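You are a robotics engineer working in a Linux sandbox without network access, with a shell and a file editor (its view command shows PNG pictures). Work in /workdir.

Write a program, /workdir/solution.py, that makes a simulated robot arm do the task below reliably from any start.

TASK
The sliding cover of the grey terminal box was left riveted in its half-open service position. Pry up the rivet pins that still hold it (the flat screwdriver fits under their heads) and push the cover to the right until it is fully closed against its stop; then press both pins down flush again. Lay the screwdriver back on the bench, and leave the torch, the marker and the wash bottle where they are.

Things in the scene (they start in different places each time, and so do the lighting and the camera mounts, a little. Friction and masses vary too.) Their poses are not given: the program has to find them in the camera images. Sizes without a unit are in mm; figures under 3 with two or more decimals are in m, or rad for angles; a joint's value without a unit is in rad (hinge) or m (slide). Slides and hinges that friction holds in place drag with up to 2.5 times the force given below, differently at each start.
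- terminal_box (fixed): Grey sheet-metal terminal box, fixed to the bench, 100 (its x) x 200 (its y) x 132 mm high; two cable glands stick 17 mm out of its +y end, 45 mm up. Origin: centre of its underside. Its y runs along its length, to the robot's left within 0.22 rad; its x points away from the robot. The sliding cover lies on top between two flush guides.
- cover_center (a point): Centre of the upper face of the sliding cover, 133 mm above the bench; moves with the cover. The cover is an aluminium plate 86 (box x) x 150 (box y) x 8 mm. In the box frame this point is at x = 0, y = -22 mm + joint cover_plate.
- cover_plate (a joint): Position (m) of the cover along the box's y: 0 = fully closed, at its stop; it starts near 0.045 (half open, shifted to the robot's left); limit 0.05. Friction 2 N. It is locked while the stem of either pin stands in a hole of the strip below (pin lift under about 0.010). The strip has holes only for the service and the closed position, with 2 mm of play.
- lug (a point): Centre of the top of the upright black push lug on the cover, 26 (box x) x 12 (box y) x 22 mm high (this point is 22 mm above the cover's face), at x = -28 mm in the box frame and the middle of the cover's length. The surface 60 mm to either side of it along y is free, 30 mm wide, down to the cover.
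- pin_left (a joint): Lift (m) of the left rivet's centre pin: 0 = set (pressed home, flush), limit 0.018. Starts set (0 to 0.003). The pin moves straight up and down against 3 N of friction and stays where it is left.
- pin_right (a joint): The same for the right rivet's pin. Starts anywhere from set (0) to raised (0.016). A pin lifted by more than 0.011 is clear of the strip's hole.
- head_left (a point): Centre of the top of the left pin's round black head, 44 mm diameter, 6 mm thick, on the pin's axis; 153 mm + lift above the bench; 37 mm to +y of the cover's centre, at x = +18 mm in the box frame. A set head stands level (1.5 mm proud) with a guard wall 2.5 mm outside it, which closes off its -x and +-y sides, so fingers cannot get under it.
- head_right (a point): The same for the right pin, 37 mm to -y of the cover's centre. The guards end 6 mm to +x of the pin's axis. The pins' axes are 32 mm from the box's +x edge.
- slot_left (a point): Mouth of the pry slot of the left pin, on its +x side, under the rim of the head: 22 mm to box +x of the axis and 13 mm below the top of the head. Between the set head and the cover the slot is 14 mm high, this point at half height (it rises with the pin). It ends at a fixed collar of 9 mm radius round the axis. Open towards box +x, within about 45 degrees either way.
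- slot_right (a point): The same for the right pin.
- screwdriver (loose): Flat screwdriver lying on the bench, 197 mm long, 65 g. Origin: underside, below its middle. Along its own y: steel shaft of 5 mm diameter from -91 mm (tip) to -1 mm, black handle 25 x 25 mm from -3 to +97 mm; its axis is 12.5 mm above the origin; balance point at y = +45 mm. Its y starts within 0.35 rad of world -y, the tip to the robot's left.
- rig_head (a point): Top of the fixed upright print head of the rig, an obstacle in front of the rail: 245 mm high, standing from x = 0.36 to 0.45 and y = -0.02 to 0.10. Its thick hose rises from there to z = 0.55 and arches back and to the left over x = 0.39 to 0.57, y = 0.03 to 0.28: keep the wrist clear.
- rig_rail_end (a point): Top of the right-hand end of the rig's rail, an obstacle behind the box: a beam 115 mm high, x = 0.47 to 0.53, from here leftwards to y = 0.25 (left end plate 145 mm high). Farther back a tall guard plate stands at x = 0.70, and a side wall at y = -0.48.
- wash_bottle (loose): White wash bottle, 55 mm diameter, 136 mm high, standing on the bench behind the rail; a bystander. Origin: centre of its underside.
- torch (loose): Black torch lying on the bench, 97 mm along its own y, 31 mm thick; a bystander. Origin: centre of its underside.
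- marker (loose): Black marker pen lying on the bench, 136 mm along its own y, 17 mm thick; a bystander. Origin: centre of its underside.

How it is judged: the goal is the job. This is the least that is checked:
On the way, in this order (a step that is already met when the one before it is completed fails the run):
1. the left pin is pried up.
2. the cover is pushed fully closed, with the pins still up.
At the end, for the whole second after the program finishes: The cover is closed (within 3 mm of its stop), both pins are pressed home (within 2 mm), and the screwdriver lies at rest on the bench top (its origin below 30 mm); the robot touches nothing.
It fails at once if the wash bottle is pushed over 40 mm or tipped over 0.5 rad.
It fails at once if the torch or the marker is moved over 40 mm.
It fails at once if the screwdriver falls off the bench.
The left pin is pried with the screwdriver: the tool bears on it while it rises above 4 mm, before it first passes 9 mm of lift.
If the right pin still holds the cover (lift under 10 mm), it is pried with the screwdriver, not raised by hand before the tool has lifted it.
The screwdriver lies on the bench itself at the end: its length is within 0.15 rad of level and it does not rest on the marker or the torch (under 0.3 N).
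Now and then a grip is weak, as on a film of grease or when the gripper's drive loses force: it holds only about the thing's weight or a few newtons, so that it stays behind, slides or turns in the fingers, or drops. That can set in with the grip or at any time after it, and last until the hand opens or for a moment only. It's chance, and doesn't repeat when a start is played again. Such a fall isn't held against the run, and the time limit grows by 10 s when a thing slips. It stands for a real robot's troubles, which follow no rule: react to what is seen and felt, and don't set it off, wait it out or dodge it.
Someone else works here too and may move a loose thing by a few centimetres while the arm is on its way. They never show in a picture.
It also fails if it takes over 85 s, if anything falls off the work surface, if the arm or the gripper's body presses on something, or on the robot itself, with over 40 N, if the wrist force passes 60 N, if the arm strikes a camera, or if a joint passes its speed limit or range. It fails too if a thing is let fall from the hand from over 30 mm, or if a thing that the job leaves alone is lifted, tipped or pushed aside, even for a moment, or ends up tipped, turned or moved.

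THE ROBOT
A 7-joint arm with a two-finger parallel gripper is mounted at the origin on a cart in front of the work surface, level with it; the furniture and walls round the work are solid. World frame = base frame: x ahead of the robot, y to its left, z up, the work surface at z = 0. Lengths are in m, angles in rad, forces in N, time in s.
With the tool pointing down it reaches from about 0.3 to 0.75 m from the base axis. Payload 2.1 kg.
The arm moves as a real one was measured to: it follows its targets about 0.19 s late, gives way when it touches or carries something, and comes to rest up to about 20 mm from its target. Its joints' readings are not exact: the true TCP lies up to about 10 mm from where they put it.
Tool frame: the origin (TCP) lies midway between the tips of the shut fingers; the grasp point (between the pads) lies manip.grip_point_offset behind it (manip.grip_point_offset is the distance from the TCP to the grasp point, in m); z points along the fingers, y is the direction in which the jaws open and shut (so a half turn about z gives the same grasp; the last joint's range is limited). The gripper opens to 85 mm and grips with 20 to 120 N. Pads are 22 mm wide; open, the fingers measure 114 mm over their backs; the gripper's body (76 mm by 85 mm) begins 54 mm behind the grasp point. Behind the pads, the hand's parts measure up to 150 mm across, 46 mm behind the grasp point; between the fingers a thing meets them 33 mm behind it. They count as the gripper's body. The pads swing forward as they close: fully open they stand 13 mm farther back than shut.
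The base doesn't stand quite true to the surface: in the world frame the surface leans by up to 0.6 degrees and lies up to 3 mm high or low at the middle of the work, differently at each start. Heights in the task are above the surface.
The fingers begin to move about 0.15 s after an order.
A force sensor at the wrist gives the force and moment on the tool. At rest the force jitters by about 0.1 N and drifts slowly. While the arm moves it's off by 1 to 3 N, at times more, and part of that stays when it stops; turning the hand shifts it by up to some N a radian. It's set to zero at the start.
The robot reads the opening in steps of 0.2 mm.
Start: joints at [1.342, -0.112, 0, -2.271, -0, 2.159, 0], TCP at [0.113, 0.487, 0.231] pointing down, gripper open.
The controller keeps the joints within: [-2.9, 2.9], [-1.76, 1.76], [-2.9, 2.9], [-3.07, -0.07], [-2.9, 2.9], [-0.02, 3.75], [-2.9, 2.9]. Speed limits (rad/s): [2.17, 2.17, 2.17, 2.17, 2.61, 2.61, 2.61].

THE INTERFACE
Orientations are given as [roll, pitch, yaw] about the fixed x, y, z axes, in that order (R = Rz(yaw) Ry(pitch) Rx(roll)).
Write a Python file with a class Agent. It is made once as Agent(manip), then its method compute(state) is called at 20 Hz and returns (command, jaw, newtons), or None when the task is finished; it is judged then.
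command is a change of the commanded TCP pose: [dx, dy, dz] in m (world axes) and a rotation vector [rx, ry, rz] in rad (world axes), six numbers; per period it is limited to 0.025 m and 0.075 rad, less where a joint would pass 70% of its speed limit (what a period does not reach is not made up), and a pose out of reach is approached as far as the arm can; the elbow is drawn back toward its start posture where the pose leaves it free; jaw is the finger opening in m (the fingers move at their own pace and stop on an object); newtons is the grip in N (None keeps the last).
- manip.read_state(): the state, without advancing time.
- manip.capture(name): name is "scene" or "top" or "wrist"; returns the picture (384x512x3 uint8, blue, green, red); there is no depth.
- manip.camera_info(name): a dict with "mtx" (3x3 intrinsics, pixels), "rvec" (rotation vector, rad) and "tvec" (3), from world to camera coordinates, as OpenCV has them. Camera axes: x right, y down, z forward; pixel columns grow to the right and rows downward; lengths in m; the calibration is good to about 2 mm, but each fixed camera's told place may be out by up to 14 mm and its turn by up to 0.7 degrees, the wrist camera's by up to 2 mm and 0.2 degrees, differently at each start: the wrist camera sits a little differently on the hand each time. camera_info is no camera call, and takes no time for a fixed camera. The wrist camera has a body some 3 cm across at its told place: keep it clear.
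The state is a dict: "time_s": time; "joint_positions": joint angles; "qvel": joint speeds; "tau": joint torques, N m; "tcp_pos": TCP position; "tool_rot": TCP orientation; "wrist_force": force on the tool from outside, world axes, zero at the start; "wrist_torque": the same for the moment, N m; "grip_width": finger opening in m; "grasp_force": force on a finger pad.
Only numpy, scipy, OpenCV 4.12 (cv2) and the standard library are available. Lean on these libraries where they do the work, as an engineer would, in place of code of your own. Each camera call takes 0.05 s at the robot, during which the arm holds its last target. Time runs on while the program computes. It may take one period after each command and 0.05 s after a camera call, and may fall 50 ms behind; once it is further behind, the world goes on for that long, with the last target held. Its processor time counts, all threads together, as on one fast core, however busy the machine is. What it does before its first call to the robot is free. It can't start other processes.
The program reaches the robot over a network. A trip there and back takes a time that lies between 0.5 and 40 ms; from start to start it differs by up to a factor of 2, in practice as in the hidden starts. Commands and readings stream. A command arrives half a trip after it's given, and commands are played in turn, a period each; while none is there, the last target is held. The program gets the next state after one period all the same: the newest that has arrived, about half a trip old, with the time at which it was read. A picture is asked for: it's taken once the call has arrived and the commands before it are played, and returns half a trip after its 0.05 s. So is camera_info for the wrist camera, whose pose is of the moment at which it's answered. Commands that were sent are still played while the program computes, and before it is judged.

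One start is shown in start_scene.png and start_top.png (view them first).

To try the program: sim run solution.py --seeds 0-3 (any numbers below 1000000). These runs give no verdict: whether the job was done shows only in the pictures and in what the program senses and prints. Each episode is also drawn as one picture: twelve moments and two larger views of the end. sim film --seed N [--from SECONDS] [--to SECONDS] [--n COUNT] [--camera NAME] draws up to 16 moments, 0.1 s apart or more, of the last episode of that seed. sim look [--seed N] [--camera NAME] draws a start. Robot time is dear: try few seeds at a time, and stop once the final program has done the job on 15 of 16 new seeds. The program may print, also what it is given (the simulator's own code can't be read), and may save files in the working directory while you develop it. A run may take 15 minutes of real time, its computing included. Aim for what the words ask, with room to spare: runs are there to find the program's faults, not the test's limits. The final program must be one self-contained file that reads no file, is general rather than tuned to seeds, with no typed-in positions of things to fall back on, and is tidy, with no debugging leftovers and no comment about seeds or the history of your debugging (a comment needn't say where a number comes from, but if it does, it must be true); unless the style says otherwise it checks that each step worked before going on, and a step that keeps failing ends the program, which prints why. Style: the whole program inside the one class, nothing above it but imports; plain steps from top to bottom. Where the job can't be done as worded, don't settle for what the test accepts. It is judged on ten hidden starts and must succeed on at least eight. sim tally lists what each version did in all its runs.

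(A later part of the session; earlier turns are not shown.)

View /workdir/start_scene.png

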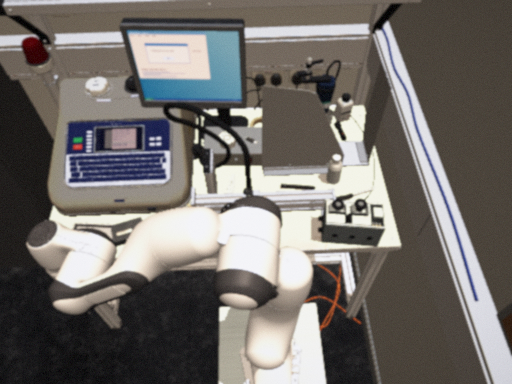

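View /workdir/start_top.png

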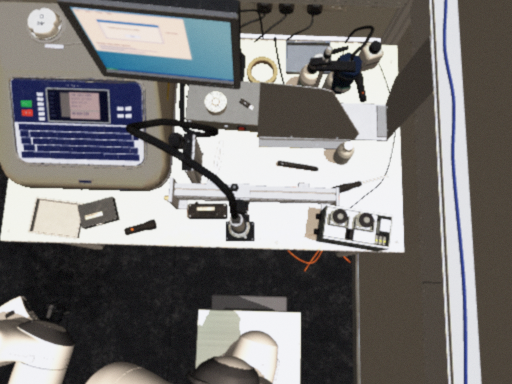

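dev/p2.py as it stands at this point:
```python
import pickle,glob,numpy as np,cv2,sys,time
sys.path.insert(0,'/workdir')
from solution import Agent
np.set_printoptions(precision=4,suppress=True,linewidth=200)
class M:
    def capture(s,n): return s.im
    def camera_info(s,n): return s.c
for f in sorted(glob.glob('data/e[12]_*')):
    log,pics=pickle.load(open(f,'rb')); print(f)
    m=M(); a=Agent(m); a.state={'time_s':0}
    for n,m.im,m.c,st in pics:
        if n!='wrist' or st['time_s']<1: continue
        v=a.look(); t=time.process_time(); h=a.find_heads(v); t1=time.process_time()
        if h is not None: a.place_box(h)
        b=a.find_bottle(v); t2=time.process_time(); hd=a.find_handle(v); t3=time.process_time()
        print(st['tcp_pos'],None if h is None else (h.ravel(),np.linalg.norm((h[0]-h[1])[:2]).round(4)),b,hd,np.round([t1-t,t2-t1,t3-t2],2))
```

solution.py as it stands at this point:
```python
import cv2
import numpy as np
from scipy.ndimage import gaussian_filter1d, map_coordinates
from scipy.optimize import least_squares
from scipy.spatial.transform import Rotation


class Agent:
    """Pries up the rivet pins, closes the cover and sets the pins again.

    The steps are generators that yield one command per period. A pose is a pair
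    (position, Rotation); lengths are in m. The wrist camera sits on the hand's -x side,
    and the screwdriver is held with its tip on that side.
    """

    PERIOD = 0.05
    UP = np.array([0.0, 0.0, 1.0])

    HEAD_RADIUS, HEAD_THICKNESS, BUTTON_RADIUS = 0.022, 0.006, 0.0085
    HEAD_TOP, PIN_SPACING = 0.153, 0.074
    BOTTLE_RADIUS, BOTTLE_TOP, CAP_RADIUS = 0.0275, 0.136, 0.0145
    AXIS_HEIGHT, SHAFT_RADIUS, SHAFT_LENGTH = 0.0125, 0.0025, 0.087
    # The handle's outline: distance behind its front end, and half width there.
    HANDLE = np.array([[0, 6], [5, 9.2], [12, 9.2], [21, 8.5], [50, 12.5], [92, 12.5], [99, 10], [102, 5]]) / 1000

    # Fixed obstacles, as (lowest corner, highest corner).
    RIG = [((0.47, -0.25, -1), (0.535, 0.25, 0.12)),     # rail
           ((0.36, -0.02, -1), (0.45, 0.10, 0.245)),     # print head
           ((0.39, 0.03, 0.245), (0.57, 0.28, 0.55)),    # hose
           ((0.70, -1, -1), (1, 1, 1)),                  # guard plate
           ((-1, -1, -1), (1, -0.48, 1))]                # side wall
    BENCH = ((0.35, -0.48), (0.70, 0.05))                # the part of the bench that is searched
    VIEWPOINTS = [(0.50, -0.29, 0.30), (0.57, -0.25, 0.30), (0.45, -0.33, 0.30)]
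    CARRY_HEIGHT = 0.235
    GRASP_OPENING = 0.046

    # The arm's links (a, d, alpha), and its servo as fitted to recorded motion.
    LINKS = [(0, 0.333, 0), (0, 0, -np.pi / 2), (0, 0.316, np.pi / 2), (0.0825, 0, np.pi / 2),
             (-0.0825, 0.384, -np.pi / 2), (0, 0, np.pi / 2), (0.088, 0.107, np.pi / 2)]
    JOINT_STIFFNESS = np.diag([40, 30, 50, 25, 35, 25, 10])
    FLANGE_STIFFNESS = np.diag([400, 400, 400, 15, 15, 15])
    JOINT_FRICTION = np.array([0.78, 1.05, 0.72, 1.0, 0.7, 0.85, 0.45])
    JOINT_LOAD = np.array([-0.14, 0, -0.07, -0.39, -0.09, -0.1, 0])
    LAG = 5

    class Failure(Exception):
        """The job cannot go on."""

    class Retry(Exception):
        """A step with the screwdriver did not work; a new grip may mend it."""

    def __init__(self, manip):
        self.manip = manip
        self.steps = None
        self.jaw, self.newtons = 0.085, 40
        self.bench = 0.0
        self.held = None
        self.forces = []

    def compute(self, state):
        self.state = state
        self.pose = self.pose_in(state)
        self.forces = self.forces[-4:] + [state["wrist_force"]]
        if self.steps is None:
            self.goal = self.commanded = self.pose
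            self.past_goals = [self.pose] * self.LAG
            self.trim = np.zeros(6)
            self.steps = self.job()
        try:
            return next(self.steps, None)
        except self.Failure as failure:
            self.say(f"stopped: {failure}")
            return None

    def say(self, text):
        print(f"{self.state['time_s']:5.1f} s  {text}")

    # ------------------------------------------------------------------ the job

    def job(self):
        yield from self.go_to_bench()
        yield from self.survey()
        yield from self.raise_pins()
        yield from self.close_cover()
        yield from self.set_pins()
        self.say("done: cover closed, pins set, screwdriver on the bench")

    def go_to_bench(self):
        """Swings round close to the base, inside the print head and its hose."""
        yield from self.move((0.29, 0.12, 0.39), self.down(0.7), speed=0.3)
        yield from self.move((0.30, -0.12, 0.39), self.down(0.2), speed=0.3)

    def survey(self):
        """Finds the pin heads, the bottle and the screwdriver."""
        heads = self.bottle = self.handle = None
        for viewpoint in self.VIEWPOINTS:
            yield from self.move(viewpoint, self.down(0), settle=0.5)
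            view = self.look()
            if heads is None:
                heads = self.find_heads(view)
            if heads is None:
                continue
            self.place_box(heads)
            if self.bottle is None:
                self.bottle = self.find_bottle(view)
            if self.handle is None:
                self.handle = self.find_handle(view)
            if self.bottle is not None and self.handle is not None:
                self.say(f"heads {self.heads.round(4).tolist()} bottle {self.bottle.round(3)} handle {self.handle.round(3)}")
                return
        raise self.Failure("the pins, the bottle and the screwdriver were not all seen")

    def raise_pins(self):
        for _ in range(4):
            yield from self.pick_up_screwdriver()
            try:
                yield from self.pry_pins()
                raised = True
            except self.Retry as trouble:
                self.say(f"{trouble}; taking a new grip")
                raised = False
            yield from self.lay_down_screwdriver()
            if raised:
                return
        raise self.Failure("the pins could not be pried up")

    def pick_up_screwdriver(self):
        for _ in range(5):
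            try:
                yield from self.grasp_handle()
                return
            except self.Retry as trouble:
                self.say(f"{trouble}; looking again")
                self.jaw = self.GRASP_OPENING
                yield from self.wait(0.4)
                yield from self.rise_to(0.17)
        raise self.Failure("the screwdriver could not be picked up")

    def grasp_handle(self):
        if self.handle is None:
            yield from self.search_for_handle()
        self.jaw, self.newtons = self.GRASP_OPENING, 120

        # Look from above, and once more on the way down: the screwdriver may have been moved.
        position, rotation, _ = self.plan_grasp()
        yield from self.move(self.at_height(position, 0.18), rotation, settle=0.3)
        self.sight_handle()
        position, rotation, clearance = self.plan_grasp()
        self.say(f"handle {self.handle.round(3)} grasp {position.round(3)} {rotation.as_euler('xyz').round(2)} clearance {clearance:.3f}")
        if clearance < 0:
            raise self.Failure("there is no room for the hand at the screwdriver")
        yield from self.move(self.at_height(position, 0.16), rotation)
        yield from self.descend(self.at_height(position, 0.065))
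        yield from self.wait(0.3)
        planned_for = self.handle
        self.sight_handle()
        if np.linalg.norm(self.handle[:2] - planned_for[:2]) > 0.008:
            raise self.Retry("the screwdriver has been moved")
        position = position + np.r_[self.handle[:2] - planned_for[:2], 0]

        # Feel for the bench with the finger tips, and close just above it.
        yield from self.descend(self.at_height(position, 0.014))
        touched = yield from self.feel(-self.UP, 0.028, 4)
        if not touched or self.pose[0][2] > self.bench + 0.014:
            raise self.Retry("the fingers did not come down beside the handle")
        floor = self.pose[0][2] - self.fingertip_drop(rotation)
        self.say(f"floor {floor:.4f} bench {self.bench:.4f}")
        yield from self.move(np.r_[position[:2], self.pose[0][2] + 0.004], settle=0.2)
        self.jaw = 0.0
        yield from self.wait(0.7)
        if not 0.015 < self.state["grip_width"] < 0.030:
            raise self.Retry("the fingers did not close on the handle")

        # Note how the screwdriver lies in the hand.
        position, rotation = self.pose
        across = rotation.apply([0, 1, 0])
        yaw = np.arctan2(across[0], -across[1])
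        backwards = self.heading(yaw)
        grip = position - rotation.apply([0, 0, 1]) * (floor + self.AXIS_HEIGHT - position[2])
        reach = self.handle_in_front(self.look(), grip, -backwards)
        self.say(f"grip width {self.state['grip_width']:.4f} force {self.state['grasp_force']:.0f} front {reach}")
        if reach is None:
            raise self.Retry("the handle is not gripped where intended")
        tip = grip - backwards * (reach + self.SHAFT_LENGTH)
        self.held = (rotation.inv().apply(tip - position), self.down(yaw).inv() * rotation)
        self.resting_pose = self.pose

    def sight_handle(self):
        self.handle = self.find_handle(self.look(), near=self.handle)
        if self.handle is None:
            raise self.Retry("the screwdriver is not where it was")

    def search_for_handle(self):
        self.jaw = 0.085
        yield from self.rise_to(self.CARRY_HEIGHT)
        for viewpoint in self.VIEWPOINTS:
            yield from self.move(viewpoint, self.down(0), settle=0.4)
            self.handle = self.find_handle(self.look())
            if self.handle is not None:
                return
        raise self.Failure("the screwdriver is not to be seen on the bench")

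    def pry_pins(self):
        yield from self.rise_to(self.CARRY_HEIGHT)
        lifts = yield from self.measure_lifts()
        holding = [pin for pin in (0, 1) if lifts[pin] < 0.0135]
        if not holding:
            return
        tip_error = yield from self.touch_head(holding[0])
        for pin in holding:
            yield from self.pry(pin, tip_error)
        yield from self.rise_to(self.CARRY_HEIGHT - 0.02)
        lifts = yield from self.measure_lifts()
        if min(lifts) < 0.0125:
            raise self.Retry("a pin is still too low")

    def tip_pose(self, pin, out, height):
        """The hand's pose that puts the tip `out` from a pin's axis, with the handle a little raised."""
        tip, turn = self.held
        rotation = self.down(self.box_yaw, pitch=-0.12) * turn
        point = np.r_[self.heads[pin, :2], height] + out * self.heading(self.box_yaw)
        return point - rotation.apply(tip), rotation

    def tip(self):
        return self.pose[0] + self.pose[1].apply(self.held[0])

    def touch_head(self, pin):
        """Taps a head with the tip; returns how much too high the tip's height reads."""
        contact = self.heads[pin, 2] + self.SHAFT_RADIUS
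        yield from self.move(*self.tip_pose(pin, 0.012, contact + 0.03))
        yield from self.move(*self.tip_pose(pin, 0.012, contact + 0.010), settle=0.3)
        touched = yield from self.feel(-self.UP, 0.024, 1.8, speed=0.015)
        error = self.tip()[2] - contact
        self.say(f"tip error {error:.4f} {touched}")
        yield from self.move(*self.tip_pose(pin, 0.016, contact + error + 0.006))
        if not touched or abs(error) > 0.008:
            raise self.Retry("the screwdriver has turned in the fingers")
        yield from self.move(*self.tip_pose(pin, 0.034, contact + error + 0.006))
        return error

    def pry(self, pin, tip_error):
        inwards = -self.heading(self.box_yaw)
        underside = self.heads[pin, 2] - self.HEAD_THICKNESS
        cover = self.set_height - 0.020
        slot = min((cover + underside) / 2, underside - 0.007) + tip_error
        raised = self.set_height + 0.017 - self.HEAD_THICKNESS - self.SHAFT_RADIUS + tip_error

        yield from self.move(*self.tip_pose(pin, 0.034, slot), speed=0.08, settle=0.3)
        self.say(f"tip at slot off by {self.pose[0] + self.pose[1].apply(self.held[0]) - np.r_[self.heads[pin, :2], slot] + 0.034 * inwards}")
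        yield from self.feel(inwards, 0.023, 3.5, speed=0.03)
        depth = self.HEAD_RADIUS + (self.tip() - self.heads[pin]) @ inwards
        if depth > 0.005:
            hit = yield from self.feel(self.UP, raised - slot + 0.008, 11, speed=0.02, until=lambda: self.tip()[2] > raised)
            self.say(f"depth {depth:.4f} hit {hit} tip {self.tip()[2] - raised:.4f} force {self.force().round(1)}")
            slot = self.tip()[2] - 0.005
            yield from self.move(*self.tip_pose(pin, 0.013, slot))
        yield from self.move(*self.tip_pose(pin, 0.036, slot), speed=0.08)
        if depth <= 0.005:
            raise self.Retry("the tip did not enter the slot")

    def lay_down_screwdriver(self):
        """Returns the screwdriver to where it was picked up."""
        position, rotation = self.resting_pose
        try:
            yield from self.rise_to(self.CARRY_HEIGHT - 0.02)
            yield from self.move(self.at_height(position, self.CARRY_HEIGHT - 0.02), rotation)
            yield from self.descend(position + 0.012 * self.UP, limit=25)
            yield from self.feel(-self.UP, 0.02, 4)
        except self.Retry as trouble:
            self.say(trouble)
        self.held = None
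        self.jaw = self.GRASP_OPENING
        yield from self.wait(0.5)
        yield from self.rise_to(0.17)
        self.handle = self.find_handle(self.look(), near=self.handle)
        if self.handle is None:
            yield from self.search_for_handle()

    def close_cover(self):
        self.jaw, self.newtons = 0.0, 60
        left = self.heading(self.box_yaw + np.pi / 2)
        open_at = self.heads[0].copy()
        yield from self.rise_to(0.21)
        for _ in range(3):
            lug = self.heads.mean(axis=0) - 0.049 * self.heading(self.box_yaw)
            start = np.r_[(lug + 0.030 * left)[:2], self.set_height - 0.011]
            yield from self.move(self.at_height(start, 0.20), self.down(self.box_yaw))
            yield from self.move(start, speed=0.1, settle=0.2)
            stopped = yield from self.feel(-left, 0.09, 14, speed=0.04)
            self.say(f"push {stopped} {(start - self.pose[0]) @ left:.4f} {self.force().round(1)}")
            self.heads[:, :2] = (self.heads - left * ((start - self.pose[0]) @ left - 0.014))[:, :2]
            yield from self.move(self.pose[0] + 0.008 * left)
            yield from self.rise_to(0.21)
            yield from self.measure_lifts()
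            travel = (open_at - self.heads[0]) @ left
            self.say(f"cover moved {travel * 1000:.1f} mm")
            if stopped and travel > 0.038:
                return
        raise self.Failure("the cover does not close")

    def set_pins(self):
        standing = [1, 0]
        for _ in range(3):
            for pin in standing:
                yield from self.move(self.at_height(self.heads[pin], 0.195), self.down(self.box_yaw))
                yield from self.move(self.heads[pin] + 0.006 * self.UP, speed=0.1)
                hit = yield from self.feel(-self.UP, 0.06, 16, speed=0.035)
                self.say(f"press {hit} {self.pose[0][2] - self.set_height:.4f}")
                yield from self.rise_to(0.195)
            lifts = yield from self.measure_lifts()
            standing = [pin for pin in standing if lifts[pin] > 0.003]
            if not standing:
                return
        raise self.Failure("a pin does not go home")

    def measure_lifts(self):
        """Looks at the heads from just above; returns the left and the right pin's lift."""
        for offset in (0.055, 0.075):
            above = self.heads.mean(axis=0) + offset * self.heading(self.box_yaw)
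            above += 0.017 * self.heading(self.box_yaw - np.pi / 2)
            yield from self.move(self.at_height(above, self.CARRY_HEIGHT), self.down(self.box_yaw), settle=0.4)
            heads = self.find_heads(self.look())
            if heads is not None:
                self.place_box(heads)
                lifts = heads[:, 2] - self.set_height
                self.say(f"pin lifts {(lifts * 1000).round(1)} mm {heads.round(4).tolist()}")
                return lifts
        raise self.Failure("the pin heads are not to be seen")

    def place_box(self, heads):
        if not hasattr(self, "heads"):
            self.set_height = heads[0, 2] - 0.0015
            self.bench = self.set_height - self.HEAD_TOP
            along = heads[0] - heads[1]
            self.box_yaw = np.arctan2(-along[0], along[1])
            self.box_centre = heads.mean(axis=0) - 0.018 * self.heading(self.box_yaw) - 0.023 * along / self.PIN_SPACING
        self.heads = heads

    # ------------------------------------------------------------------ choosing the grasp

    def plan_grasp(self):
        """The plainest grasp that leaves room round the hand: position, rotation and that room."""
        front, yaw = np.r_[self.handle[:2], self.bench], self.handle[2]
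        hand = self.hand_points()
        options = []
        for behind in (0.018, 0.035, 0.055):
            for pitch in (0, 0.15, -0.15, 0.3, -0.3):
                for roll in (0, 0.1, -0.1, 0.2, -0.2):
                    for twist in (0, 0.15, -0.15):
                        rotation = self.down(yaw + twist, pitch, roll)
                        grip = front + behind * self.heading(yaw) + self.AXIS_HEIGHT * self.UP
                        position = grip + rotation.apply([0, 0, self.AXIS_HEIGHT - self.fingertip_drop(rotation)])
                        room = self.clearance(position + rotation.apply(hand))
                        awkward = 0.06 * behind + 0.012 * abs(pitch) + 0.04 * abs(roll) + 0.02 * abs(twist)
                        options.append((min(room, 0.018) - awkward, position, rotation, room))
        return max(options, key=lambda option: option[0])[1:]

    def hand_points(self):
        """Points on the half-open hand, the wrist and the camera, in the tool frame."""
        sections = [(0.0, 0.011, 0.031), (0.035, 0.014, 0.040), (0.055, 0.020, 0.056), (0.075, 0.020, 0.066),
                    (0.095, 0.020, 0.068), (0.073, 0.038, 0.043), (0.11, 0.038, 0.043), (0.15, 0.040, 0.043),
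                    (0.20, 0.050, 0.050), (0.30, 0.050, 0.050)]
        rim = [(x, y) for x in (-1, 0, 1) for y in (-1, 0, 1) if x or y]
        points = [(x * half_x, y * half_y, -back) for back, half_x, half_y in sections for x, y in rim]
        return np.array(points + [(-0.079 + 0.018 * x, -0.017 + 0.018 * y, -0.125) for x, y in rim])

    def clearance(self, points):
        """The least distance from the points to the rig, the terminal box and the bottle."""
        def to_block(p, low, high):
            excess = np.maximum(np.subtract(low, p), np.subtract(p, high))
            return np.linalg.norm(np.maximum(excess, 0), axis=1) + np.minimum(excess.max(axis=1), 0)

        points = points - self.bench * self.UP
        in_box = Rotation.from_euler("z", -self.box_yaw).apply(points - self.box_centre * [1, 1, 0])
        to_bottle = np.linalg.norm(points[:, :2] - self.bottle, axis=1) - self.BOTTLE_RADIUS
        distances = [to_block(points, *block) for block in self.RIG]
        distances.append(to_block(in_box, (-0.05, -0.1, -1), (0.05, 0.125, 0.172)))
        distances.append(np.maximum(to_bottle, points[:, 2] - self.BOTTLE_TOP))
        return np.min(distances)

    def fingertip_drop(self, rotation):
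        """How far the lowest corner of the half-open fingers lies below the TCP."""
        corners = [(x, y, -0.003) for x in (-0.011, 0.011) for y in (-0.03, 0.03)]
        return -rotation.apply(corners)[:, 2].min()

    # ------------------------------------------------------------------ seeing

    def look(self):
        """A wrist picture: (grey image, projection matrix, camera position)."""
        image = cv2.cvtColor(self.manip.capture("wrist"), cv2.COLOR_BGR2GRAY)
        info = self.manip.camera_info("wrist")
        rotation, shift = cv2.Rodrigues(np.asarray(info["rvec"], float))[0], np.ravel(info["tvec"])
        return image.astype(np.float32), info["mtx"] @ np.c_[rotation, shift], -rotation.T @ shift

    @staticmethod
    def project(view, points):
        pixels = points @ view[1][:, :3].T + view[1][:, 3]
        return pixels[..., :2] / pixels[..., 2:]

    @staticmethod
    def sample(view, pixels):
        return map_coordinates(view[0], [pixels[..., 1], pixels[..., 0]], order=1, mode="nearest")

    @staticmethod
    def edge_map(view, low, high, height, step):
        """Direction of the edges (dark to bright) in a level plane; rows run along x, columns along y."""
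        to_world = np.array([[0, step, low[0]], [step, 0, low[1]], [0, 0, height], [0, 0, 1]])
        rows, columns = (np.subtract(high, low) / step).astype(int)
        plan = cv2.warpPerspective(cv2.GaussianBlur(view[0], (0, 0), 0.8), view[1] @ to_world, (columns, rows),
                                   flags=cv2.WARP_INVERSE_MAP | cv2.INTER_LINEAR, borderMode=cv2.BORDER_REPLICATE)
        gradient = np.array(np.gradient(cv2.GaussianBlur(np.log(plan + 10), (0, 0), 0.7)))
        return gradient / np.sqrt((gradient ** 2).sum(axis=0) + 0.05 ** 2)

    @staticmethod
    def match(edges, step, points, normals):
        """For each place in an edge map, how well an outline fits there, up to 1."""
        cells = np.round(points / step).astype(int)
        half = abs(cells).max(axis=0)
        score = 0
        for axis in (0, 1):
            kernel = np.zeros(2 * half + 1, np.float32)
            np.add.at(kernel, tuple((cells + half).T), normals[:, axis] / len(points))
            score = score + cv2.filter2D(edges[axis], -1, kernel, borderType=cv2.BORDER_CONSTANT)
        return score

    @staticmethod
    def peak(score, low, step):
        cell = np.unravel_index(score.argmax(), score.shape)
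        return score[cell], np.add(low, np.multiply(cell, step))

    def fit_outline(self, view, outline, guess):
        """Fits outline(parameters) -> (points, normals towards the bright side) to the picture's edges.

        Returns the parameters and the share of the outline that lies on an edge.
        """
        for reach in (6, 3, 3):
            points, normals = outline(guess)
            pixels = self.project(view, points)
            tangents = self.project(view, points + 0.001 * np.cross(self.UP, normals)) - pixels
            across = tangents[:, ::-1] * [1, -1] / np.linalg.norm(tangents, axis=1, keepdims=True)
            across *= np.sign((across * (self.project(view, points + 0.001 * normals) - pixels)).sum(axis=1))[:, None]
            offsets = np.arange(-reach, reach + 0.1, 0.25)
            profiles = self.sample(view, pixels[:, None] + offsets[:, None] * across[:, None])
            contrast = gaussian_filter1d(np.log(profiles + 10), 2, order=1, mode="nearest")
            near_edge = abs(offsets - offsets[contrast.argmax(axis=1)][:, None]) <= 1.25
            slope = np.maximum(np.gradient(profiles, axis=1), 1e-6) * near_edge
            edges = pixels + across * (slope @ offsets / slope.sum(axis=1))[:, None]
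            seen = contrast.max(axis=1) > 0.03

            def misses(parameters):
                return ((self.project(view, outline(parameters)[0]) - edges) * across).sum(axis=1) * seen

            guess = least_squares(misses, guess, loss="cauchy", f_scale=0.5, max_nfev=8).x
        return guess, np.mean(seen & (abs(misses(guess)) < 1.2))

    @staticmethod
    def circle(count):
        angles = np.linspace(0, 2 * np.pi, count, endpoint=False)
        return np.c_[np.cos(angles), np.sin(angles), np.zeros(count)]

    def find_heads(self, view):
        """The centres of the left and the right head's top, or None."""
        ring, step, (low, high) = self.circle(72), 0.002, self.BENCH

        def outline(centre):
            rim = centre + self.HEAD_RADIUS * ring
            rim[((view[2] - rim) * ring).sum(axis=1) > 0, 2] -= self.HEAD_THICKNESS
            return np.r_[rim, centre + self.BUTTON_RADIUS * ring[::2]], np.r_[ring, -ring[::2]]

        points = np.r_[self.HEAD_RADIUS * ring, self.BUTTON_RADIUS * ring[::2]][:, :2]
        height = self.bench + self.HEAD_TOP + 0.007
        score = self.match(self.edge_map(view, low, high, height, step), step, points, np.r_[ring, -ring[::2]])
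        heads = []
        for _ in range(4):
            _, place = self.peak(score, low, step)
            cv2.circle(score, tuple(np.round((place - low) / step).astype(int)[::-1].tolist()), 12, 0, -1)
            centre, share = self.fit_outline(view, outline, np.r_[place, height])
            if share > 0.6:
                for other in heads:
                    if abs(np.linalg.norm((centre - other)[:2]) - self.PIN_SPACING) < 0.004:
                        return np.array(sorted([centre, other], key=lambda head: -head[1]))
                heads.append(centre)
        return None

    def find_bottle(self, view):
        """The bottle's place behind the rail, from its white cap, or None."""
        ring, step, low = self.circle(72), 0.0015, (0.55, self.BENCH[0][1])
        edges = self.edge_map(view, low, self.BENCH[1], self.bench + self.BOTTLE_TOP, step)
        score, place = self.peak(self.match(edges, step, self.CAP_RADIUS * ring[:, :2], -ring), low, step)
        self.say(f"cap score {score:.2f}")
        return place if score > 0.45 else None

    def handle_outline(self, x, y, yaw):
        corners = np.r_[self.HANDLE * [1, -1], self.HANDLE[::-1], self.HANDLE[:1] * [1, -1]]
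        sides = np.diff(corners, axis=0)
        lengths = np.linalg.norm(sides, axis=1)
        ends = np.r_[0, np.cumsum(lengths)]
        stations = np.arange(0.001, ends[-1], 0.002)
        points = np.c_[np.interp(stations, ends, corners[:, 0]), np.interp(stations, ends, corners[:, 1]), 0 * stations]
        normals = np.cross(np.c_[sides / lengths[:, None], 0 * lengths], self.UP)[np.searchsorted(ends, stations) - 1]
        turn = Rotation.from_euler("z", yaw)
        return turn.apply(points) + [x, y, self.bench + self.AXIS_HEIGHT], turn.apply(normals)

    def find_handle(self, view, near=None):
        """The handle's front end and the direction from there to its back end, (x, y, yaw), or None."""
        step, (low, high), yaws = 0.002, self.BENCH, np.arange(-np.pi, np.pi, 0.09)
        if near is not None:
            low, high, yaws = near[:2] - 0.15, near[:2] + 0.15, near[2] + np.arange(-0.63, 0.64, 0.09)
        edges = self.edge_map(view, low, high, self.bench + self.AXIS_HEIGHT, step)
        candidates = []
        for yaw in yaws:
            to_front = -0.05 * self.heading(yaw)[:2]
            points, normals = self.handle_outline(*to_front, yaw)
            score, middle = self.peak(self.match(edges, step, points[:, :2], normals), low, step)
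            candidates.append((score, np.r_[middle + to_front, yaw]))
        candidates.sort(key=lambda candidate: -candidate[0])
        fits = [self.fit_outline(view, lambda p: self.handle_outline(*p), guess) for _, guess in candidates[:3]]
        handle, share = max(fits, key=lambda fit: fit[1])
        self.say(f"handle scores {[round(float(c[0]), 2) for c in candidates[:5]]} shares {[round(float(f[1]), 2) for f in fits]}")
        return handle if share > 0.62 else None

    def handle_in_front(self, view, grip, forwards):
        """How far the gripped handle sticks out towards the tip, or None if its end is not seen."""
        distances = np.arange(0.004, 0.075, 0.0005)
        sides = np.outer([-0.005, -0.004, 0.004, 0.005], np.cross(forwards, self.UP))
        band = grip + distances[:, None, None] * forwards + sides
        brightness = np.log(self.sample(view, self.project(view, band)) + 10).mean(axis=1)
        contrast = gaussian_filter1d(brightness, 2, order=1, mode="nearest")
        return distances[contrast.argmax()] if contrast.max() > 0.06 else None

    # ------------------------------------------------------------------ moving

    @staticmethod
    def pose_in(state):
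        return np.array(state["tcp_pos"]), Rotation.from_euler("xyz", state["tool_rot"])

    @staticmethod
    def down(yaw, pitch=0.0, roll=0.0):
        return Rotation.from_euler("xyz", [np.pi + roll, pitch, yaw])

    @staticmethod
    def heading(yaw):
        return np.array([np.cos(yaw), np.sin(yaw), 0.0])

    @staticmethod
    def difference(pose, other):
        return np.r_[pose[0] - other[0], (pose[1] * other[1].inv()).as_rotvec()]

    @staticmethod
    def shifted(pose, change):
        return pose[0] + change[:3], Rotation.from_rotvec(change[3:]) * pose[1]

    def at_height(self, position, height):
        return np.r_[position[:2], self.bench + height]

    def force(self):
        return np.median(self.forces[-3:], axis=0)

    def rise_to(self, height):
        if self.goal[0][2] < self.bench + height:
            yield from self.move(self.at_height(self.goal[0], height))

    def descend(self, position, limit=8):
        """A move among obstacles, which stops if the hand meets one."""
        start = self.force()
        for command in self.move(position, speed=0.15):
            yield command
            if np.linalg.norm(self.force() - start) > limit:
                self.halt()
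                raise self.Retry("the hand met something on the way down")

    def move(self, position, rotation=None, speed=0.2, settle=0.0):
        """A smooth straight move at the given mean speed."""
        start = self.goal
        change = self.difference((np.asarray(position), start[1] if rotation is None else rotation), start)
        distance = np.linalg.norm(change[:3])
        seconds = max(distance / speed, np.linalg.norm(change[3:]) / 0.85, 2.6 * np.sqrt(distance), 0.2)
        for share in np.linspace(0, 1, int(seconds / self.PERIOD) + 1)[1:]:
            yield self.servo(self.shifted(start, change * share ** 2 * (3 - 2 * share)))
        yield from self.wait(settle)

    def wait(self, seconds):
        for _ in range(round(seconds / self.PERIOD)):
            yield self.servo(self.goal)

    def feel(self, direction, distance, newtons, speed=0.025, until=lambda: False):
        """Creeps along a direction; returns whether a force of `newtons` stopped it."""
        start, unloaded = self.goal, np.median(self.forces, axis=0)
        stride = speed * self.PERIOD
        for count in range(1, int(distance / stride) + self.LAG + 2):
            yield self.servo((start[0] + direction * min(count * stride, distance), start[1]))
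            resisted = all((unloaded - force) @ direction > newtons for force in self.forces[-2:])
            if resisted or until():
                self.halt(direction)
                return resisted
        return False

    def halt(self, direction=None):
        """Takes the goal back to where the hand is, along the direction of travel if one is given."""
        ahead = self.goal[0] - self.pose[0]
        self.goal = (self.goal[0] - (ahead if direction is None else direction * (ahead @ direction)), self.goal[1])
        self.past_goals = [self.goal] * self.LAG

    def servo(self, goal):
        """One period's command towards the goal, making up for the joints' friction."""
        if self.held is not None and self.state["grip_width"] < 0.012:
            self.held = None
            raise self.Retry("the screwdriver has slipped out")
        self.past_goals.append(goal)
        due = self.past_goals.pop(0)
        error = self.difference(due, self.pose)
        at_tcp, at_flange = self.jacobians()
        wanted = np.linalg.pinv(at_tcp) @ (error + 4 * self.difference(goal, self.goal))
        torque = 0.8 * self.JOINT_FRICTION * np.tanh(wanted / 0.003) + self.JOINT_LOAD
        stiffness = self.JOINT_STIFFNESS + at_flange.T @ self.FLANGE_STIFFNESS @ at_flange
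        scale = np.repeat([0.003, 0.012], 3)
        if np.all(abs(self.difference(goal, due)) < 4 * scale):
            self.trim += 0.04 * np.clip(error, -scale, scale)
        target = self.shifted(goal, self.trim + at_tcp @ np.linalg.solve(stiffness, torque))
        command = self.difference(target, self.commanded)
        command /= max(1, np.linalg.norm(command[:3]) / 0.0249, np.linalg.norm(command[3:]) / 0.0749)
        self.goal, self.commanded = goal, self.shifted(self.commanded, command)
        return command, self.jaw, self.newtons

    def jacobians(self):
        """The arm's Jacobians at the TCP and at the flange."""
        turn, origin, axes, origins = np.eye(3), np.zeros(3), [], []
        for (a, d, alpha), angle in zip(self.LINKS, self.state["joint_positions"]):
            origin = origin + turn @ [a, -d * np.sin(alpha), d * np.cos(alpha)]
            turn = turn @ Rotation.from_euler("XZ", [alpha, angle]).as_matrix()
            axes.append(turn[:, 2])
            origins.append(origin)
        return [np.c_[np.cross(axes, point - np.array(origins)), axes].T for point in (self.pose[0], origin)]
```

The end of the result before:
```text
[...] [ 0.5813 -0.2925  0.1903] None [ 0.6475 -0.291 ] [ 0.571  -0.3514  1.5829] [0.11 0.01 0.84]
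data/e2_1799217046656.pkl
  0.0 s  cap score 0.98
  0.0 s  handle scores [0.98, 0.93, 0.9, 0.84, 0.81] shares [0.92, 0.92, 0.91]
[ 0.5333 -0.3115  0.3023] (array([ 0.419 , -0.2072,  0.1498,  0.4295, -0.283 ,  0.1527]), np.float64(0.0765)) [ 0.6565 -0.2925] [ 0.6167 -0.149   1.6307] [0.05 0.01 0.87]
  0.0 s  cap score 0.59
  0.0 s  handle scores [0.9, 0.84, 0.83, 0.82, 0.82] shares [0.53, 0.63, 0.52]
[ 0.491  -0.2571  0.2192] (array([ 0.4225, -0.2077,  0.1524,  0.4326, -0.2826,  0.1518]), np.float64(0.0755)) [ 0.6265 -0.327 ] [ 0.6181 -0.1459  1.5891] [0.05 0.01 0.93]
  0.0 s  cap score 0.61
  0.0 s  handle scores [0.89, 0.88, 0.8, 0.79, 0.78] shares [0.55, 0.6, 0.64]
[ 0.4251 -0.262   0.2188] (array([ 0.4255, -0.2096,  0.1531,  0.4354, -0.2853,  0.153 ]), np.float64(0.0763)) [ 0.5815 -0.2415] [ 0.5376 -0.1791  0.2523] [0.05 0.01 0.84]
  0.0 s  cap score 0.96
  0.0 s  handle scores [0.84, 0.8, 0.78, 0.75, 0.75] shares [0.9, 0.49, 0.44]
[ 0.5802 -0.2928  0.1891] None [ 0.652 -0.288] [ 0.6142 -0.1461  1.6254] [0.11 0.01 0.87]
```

```bash
cd /workdir; python3 - <<'E'
s=open('solution.py').read()
s=s.replace("""            contrast = gaussian_filter1d(np.log(profiles + 10), 2, order=1, mode="nearest")
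            near_edge""","""            # The ceiling hides the far edge of a shadow that lies against the outline.
            ceiling = 1.8 * (profiles.min(axis=1, keepdims=True) + 10)
            contrast = gaussian_filter1d(np.log(np.minimum(profiles + 10, ceiling)), 2, order=1, mode="nearest")
            near_edge""")
s=s.replace("""                    if abs(np.linalg.norm((centre - other)[:2]) - self.PIN_SPACING) < 0.004:
                        return np.array(sorted([centre, other], key=lambda head: -head[1]))
""","""                    scale = self.PIN_SPACING / np.linalg.norm((centre - other)[:2])
                    if abs(scale - 1) < 0.06:
                        pair = np.array(sorted([centre, other], key=lambda head: -head[1]))
                        return view[2] + scale * (pair - view[2])
""")
s=s.replace("""        for _ in range(4):
            _, place = self.peak(score, low, step)
            cv2.circle(score, tuple(np.round((place - low) / step).astype(int)[::-1].tolist()), 12, 0, -1)
""","""        for _, place in self.peaks(score, low, step, 4, 0.03):
""")
a=s.index("    @staticmethod\n    def peak(");b=s.index("    def fit_outline")
s=s[:a]+'''    @staticmethod
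    def peaks(score, low, step, count, apart):
        """The best places in a score map, as (cell, place)."""
        score = score.copy()
        for _ in range(count):
            row, column = map(int, np.unravel_index(score.argmax(), score.shape))
            yield (row, column), np.add(low, (row * step, column * step))
            cv2.circle(score, (column, row), int(apart / step), -1, -1)

'''+s[b:]
s=s.replace("""        score, place = self.peak(self.match(edges, step, self.CAP_RADIUS * ring[:, :2], -ring), low, step)
        self.say(f"cap score {score:.2f}")
        return place if score > 0.45 else None""","""        score = self.match(edges, step, self.CAP_RADIUS * ring[:, :2], -ring)
        cell, place = next(self.peaks(score, low, step, 1, 0))
        return place if score[cell] > 0.72 else None""")
a=s.index("        step, (low, high), yaws = 0.002");b=s.index("    def handle_in_front")
s=s[:a]+'''        step, (low, high), yaws = 0.003, self.BENCH, np.arange(0, np.pi, 0.11)
        if near is not None:
            middle = near[:2] + 0.05 * self.heading(near[2])[:2]
            low, high, yaws = middle - 0.11, middle + 0.11, near[2] + np.arange(-0.55, 0.56, 0.11)
        edges = self.edge_map(view, low, high, self.bench + self.AXIS_HEIGHT, step)
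        outlines = [self.handle_outline(*(-0.051 * self.heading(yaw)[:2]), yaw) for yaw in yaws]
        scores = np.array([self.match(edges, step, points[:, :2], normals) for points, normals in outlines])
        best, best_share = None, 0.72
        for (row, column), middle in self.peaks(scores.max(axis=0), low, step, 5 if near is None else 2, 0.04):
            along = yaws[scores[:, row, column].argmax()]
            for yaw in (along, along - np.pi) if near is None else (along,):
                guess = np.r_[middle - 0.051 * self.heading(yaw)[:2], yaw]
                handle, share = self.fit_outline(view, lambda p: self.handle_outline(*p), guess)
                if share > 0.6: self.say(f"   cand {handle.round(3)} {share:.2f} {self.ends_like_handle(view, handle)}")
                if share > best_share and self.ends_like_handle(view, handle):
                    best, best_share = handle, share
        return best

    def ends_like_handle(self, view, handle):
        """Whether the black stops at both ends of the outline; the marker is longer."""
        stations = np.r_[-0.012, 0.114, np.arange(0.01, 0.1, 0.01)]
        axis = np.r_[handle[:2], self.bench + self.AXIS_HEIGHT] + np.outer(stations, self.heading(handle[2]))
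        sides = np.outer(np.linspace(-0.006, 0.006, 7), self.heading(handle[2] + np.pi / 2))
        levels = np.median(self.sample(view, self.project(view, axis[:, None] + sides)), axis=1) + 10
        return levels[0] > 1.2 * levels[2] and levels[1] > 1.2 * levels[-1]

'''+s[b:]
s=s.replace("for reach in (6, 3, 3):","for reach in (7, 4, 3):")
open('solution.py','w').write(s)
E
OMP_NUM_THREADS=1 python3 dev/p2.py
```

```text
data/e1_1799216048566.pkl
  0.0 s     cand [ 0.564 -0.367  1.728] 0.85 False
  0.0 s     cand [ 0.509 -0.202  1.608] 0.80 False
  0.0 s     cand [ 0.509 -0.1   -1.61 ] 0.75 False
  0.0 s     cand [ 0.509 -0.116  1.602] 0.76 False
  0.0 s     cand [ 0.509 -0.019 -1.615] 0.74 False
  0.0 s     cand [ 0.508 -0.164  1.602] 0.75 False
  0.0 s     cand [ 0.509 -0.057 -1.616] 0.74 False
[ 0.4553 -0.2777  0.3186] (array([ 0.441 , -0.2492,  0.1573,  0.4246, -0.3214,  0.1671]), np.float64(0.074)) [ 0.649  -0.3045] None [0.05 0.01 0.63]
  0.0 s     cand [ 0.565 -0.364  1.745] 0.75 True
  0.0 s     cand [ 0.575 -0.196  0.246] 0.65 False
[ 0.4679 -0.2798  0.219 ] (array([ 0.4411, -0.2465,  0.1574,  0.4252, -0.3188,  0.1666]), np.float64(0.074)) None [ 0.5649 -0.3639  1.7454] [0.07 0.01 0.83]
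  0.0 s     cand [ 0.564 -0.362  1.727] 0.79 False
[ 0.5394 -0.2808  0.2163] (array([ 0.4414, -0.2466,  0.1583,  0.4254, -0.3189,  0.1663]), np.float64(0.074)) [ 0.649 -0.3  ] None [0.08 0.01 0.61]
  0.0 s     cand [ 0.562 -0.362  1.722] 0.97 True
[ 0.5695 -0.2965  0.2459] (array([ 0.4405, -0.2471,  0.1571,  0.425 , -0.3195,  0.1676]), np.float64(0.074)) [ 0.6475 -0.3015] [ 0.5623 -0.3622  1.7218] [0.05 0.01 0.6 ]
  0.0 s     cand [ 0.563 -0.36   1.724] 0.98 True
  0.0 s     cand [ 0.632  0.026 -1.602] 0.62 False
[ 0.5682 -0.2975  0.1675] None None [ 0.5625 -0.3602  1.7237] [0.11 0.01 0.58]
data/e1_1799216048627.pkl
  0.0 s     cand [ 0.564 -0.386  1.515] 1.00 True
  0.0 s     cand [ 0.61  -0.194  1.62 ] 0.71 False
  0.0 s     cand [ 0.502 -0.179  1.512] 0.63 False
  0.0 s     cand [ 0.509 -0.075 -1.61 ] 0.75 False
  0.0 s     cand [ 0.509 -0.219  1.605] 0.74 False
  0.0 s     cand [ 0.509 -0.106 -1.611] 0.72 False
[ 0.4553 -0.2777  0.3185] (array([ 0.4171, -0.1622,  0.1547,  0.4309, -0.2349,  0.1718]), np.float64(0.074)) [ 0.652 -0.312] [ 0.5636 -0.3859  1.5149] [0.05 0.01 0.6 ]
  0.0 s     cand [ 0.565 -0.383  1.5  ] 0.69 True
  0.0 s     cand [ 0.577 -0.201  0.24 ] 0.61 False
[ 0.4679 -0.2798  0.219 ] (array([ 0.417 , -0.1599,  0.1548,  0.4309, -0.2326,  0.1718]), np.float64(0.074)) None None [0.05 0.01 0.7 ]
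  0.0 s     cand [ 0.564 -0.383  1.511] 0.94 True
  0.0 s     cand [ 0.608 -0.09  -1.555] 0.60 False
  0.0 s     cand [ 0.613 -0.224  1.65 ] 0.60 False
[ 0.5394 -0.2808  0.2163] None [ 0.6535 -0.309 ] [ 0.5641 -0.383   1.5106] [0.14 0.01 0.88]
  0.0 s     cand [ 0.564 -0.381  1.498] 0.99 True
  0.0 s     cand [ 0.454 -0.218  1.806] 0.61 False
[ 0.5695 -0.2964  0.2459] (array([ 0.4199, -0.1611,  0.1568,  0.4346, -0.2336,  0.1733]), np.float64(0.074)) [ 0.6535 -0.3075] [ 0.5636 -0.3806  1.4985] [0.06 0.01 0.79]
  0.0 s     cand [ 0.564 -0.378  1.501] 1.00 True
  0.0 s     cand [ 0.54   0.032 -1.632] 0.64 False
[ 0.5683 -0.2975  0.1675] None [ 0.6535 -0.306 ] [ 0.564  -0.3785  1.5006] [0.15 0.01 0.69]
data/e2_1799217041674.pkl
  0.0 s     cand [ 0.56  -0.375  1.36 ] 0.99 True
[ 0.5327 -0.3094  0.3002] (array([ 0.426 , -0.2682,  0.1556,  0.4198, -0.342 ,  0.1736]), np.float64(0.074)) [ 0.643  -0.2955] [ 0.5596 -0.3747  1.36  ] [0.05 0.01 0.64]
  0.0 s     cand [ 0.507 -0.1    1.603] 0.70 False
  0.0 s     cand [ 0.507 -0.139  1.603] 0.71 False
  0.0 s     cand [ 0.607 -0.17   0.25 ] 0.67 False
[ 0.4911 -0.2566  0.2188] (array([ 0.4288, -0.2679,  0.1591,  0.4228, -0.3417,  0.1744]), np.float64(0.074)) None None [0.06 0.01 0.78]
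  0.0 s     cand [ 0.539 -0.411 -0.689] 0.64 False
[ 0.4252 -0.2613  0.2188] (array([ 0.4306, -0.2696,  0.1594,  0.4244, -0.3434,  0.1762]), np.float64(0.074)) None None [0.05 0.01 0.66]
  0.0 s     cand [ 0.54  -0.355  1.351] 0.96 True
[ 0.5811 -0.2924  0.1904] None [ 0.6445 -0.2925] [ 0.5396 -0.3551  1.3514] [0.14 0.01 0.74]
data/e2_1799217044323.pkl
  0.0 s     cand [ 0.571 -0.371  1.76 ] 0.96 True
  0.0 s     cand [ 0.625 -0.123 -1.866] 0.62 False
[ 0.5333 -0.3115  0.3023] (array([ 0.4444, -0.239 ,  0.1549,  0.4283, -0.3112,  0.156 ]), np.float64(0.074)) [ 0.649  -0.2955] [ 0.571  -0.371   1.7597] [0.08 0.01 0.77]
  0.0 s     cand [ 0.554 -0.387  1.793] 0.92 True
  0.0 s     cand [ 0.504 -0.188  1.533] 0.63 False
  0.0 s     cand [ 0.509 -0.086 -1.601] 0.70 False
  0.0 s     cand [ 0.509 -0.034 -1.594] 0.68 False
  0.0 s     cand [ 0.604 -0.178  0.277] 0.64 False
  0.0 s     cand [ 0.509 -0.098  1.607] 0.68 False
  0.0 s     cand [ 0.508  0.01  -1.593] 0.64 False
[ 0.491  -0.2571  0.2192] (array([ 0.4464, -0.2375,  0.1541,  0.4304, -0.3097,  0.1536]), np.float64(0.074)) None [ 0.5541 -0.3874  1.7934] [0.06 0.01 0.74]
  0.0 s     cand [ 0.558 -0.394  1.782] 0.74 True
  0.0 s     cand [ 0.538 -0.182  0.26 ] 0.64 False
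[ 0.4251 -0.262   0.2187] (array([ 0.4475, -0.2398,  0.1565,  0.4308, -0.3119,  0.1569]), np.float64(0.074)) None [ 0.558  -0.3943  1.7822] [0.06 0.01 0.74]
  0.0 s     cand [ 0.549 -0.385  1.778] 0.97 True
  0.0 s     cand [ 0.624 -0.122 -1.863] 0.61 False
  0.0 s     cand [ 0.444  0.037 -1.412] 0.61 False
[ 0.5802 -0.2927  0.189 ] (array([ 0.4444, -0.2357,  0.1547,  0.4291, -0.3081,  0.1555]), np.float64(0.074)) [ 0.6475 -0.2925] [ 0.5487 -0.385   1.7777] [0.07 0.01 0.69]
data/e2_1799217046081.pkl
  0.0 s     cand [ 0.56  -0.378  1.588] 1.00 True
  0.0 s     cand [ 0.622 -0.184  1.7  ] 0.60 False
[ 0.5327 -0.3094  0.3002] (array([ 0.4195, -0.1732,  0.157 ,  0.4237, -0.2471,  0.1628]), np.float64(0.074)) [ 0.64   -0.2955] [ 0.5602 -0.378   1.588 ] [0.06 0.01 0.59]
  0.0 s     cand [ 0.566 -0.38   1.612] 0.66 True
  0.0 s     cand [ 0.505 -0.091  1.587] 0.60 False
  0.0 s     cand [ 0.506  0.017 -1.602] 0.65 False
  0.0 s     cand [ 0.506 -0.159  1.596] 0.61 False
[ 0.4911 -0.2565  0.2189] (array([ 0.4226, -0.1723,  0.1544,  0.4263, -0.2462,  0.1597]), np.float64(0.074)) None None [0.06 0.01 0.65]
[ 0.4251 -0.2613  0.2188] (array([ 0.424 , -0.1737,  0.1571,  0.4273, -0.2476,  0.1618]), np.float64(0.074)) None None [0.06 0.01 0.67]
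  0.0 s     cand [ 0.571 -0.351  1.581] 0.99 True
  0.0 s     cand [ 0.617 -0.121 -1.466] 0.64 False
[ 0.5813 -0.2925  0.1903] None [ 0.6445 -0.294 ] [ 0.5708 -0.3514  1.581 ] [0.11 0.01 0.72]
data/e2_1799217046656.pkl
  0.0 s     cand [ 0.613 -0.152  1.63 ] 0.95 True
  0.0 s     cand [ 0.611 -0.223  1.73 ] 0.64 False
[ 0.5333 -0.3115  0.3023] (array([ 0.4201, -0.2101,  0.1591,  0.4302, -0.2834,  0.1623]), np.float64(0.074)) [ 0.6505 -0.2925] [ 0.6132 -0.1524  1.6302] [0.05 0.01 0.63]
  0.0 s     cand [ 0.613 -0.151  1.602] 0.66 True
  0.0 s     cand [ 0.509 -0.27   1.605] 0.75 False
  0.0 s     cand [ 0.509 -0.163 -1.602] 0.69 False
  0.0 s     cand [ 0.509 -0.108 -1.599] 0.63 False
[ 0.491  -0.2571  0.2192] (array([ 0.4222, -0.2084,  0.1567,  0.4321, -0.2818,  0.156 ]), np.float64(0.074)) None None [0.07 0.01 0.68]
  0.0 s     cand [ 0.536 -0.18   0.256] 0.64 False
  0.0 s     cand [ 0.633 -0.163 -3.076] 0.60 True
[ 0.4251 -0.262   0.2188] (array([ 0.423 , -0.2107,  0.1594,  0.4327, -0.2841,  0.1593]), np.float64(0.074)) None None [0.07 0.01 0.61]
  0.0 s     cand [ 0.613 -0.152  1.629] 0.86 False
  0.0 s     cand [ 0.654 -0.056  1.567] 0.66 False
  0.0 s     cand [ 0.659  0.047 -1.664] 0.60 False
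[ 0.5802 -0.2928  0.1891] None [ 0.649  -0.2925] None [0.11 0.01 0.6 ]
```

```bash
cd /workdir; python3 - <<'E'
s=open('solution.py').read()
a=s.index("    def ends_like_handle");b=s.index("    def handle_in_front")
s=s[:a]+s[b:]
s=s.replace("""                if share > 0.6: self.say(f"   cand {handle.round(3)} {share:.2f} {self.ends_like_handle(view, handle)}")
                if share > best_share and self.ends_like_handle(view, handle):
                    best, best_share = handle, share
""","""                if share > 0.6: self.say(f"   cand {handle.round(3)} {share:.2f}")
                if share > 0.9:
                    return handle
                if share > best_share:
                    best, best_share = handle, share
""").replace("best, best_share = None, 0.72","best, best_share = None, 0.82 if near is None else 0.72")
s=s.replace("""        if not hasattr(self, "heads"):
            self.set_height = heads[0, 2] - 0.0015
""","""        if not self.pins_touched:
            self.set_height = heads[0, 2] - 0.0015
""").replace("        self.held = None\n        self.forces","        self.held = None\n        self.pins_touched = False\n        self.forces")
s=s.replace("        tip_error = yield from self.touch_head(holding[0])\n","        tip_error = yield from self.touch_head(holding[0])\n        self.pins_touched = True\n")
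s=s.replace("if lifts[pin] > 0.003]","if lifts[pin] > 0.005]")
open('solution.py','w').write(s)
E
cat > dev/wrap.txt <<'E'


import pickle, time as _t
_Base = Agent
class Agent(_Base):
    def __init__(s, m):
        super().__init__(m); s._log=[]; s._pics=[]; s._said=[]
    def say(s, t):
        s._said.append((s.state['time_s'],t)); super().say(t)
    def look(s):
        v=super().look(); s._pics.append((s.state['time_s'],v[0].astype(np.uint8),v[1],v[2])); return v
    def compute(s, st):
        r=None
        try:
            r=super().compute(st)
            s._log.append((st,s.goal[0].copy(),s.goal[1].as_rotvec(),s.trim.copy()))
        finally:
            if r is None or (st['time_s']>84 and len(s._log)%20==0):
                key=int(s._pics[0][1].sum())%100000
                pickle.dump((s._log,s._pics,s._said),open(f'/workdir/data/r_{key}.pkl','wb'))
                if r is None: print('log',key)
        return r
E
cat > dev/go.sh <<'E'
cd /workdir; cat solution.py dev/wrap.txt > dev/trial.py; sim run dev/trial.py --seeds $1
E
bash dev/go.sh 0
```

```text
seed 0: stopped at 85.00 s: out of time (85.0 s, 1.61 s of it while the program computed)
  peaks (forces smoothed over 0.04 s; joint_speed as a share of its limit): {'wrist_N': 8.34, 'joint_speed': 0.58}
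  printed:
      4.8 s     cand [ 0.565 -0.373  1.729] 0.79
      6.4 s     cand [ 0.564 -0.365  1.723] 0.86
      6.4 s     cand [ 0.544 -0.219 -1.455] 0.64
      6.4 s  heads [[0.4407, -0.2484, 0.1575], [0.4245, -0.3206, 0.1673]] bottle [ 0.649 -0.303] handle [ 0.564 -0.365  1.723]
      8.8 s     cand [ 0.561 -0.359  1.725] 0.98
      8.8 s  handle [ 0.561 -0.359  1.725] grasp [ 0.56  -0.341  0.006] [2.94 0.   1.73] clearance 0.016
     10.4 s     cand [ 0.563 -0.357  1.728] 0.84
     11.9 s  floor 0.0033 bench 0.0030
     13.0 s  grip width 0.0235 force 113 front 0.018500000000000013
     17.0 s  pin lifts [ 1.5 11.7] mm [[0.4405, -0.2469, 0.1562], [0.4243, -0.3191, 0.1664]]
     19.7 s  tip error -0.0029 True
     20.9 s  tip at slot off by [-0.00313683  0.00052008 -0.00181363]
     23.6 s  depth 0.0095 hit False tip -0.0017 force [ 1.8 -0.6 -6.8]
     25.5 s  tip at slot off by [-0.00401355 -0.00017198  0.00359714]
     28.0 s  depth 0.0099 hit False tip -0.0020 force [ 1.1 -0.2 -7.1]
     30.4 s  pin lifts [11.1 11.4] mm [[0.4402, -0.2461, 0.1658], [0.4242, -0.3184, 0.1661]]
     30.4 s  a pin is still too low; taking a new grip
     36.6 s     cand [ 0.562 -0.357  1.72 ] 0.83
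     37.3 s     cand [ 0.56  -0.358  1.725] 0.92
     37.3 s  handle [ 0.56  -0.358  1.725] grasp [ 0.559 -0.34   0.005] [2.94 0.   1.72] clearance 0.017
     39.0 s     cand [ 0.562 -0.354  1.724] 0.66
     39.0 s  the screwdriver is not where it was; looking again
     43.4 s     cand [ 0.561 -0.366  1.723] 0.86
     46.1 s     cand [ 0.561 -0.359  1.727] 0.89
     46.1 s  handle [ 0.561 -0.359  1.727] grasp [ 0.56  -0.341  0.005] [2.94 0.   1.73] clearance 0.017
     47.8 s     cand [ 0.562 -0.357  1.719] 0.70
     47.8 s  the screwdriver is not where it was; looking again
     52.2 s     cand [ 0.563 -0.373  1.73 ] 0.83
     54.8 s     cand [ 0.561 -0.359  1.727] 0.86
     54.8 s  handle [ 0.561 -0.359  1.727] grasp [ 0.56  -0.341  0.005] [2.94 0.   1.73] clearance 0.017
     56.5 s     cand [ 0.563 -0.357  1.726] 0.77
     58.0 s  floor 0.0033 bench 0.0017
     59.1 s  grip width 0.0233 force 113 front 0.01700000000000001
     63.0 s  pin lifts [12.1 12.1] mm [[0.4404, -0.2468, 0.1667], [0.4243, -0.319, 0.1667]]
     65.8 s  tip error -0.0029 True
     67.0 s  tip at slot off by [-0.00079085  0.00028267 -0.00253469]
     69.5 s  depth 0.0101 hit False tip -0.0007 force [ 0.8 -0.5 -6.1]
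     71.3 s  tip at slot off by [-0.00291455  0.0001054   0.00264591]
     73.8 s  depth 0.0091 hit False tip -0.0017 force [ 1.6  0.1 -6.6]
     76.2 s  pin lifts [11.4 11.5] mm [[0.4401, -0.2462, 0.1661], [0.4241, -0.3184, 0.1662]]
     76.2 s  a pin is still too low; taking a new grip
     82.5 s     cand [ 0.564 -0.356  1.756] 0.86
     83.2 s     cand [ 0.561 -0.358  1.751] 0.90
     83.2 s  handle [ 0.561 -0.358  1.751] grasp [ 0.56  -0.34   0.005] [2.94 0.   1.75] clearance 0.017
     84.8 s     cand [ 0.563 -0.356  1.746] 0.78
seed 0 drawn, picture: /workdir/pics/film_8_0.png
1 run
```

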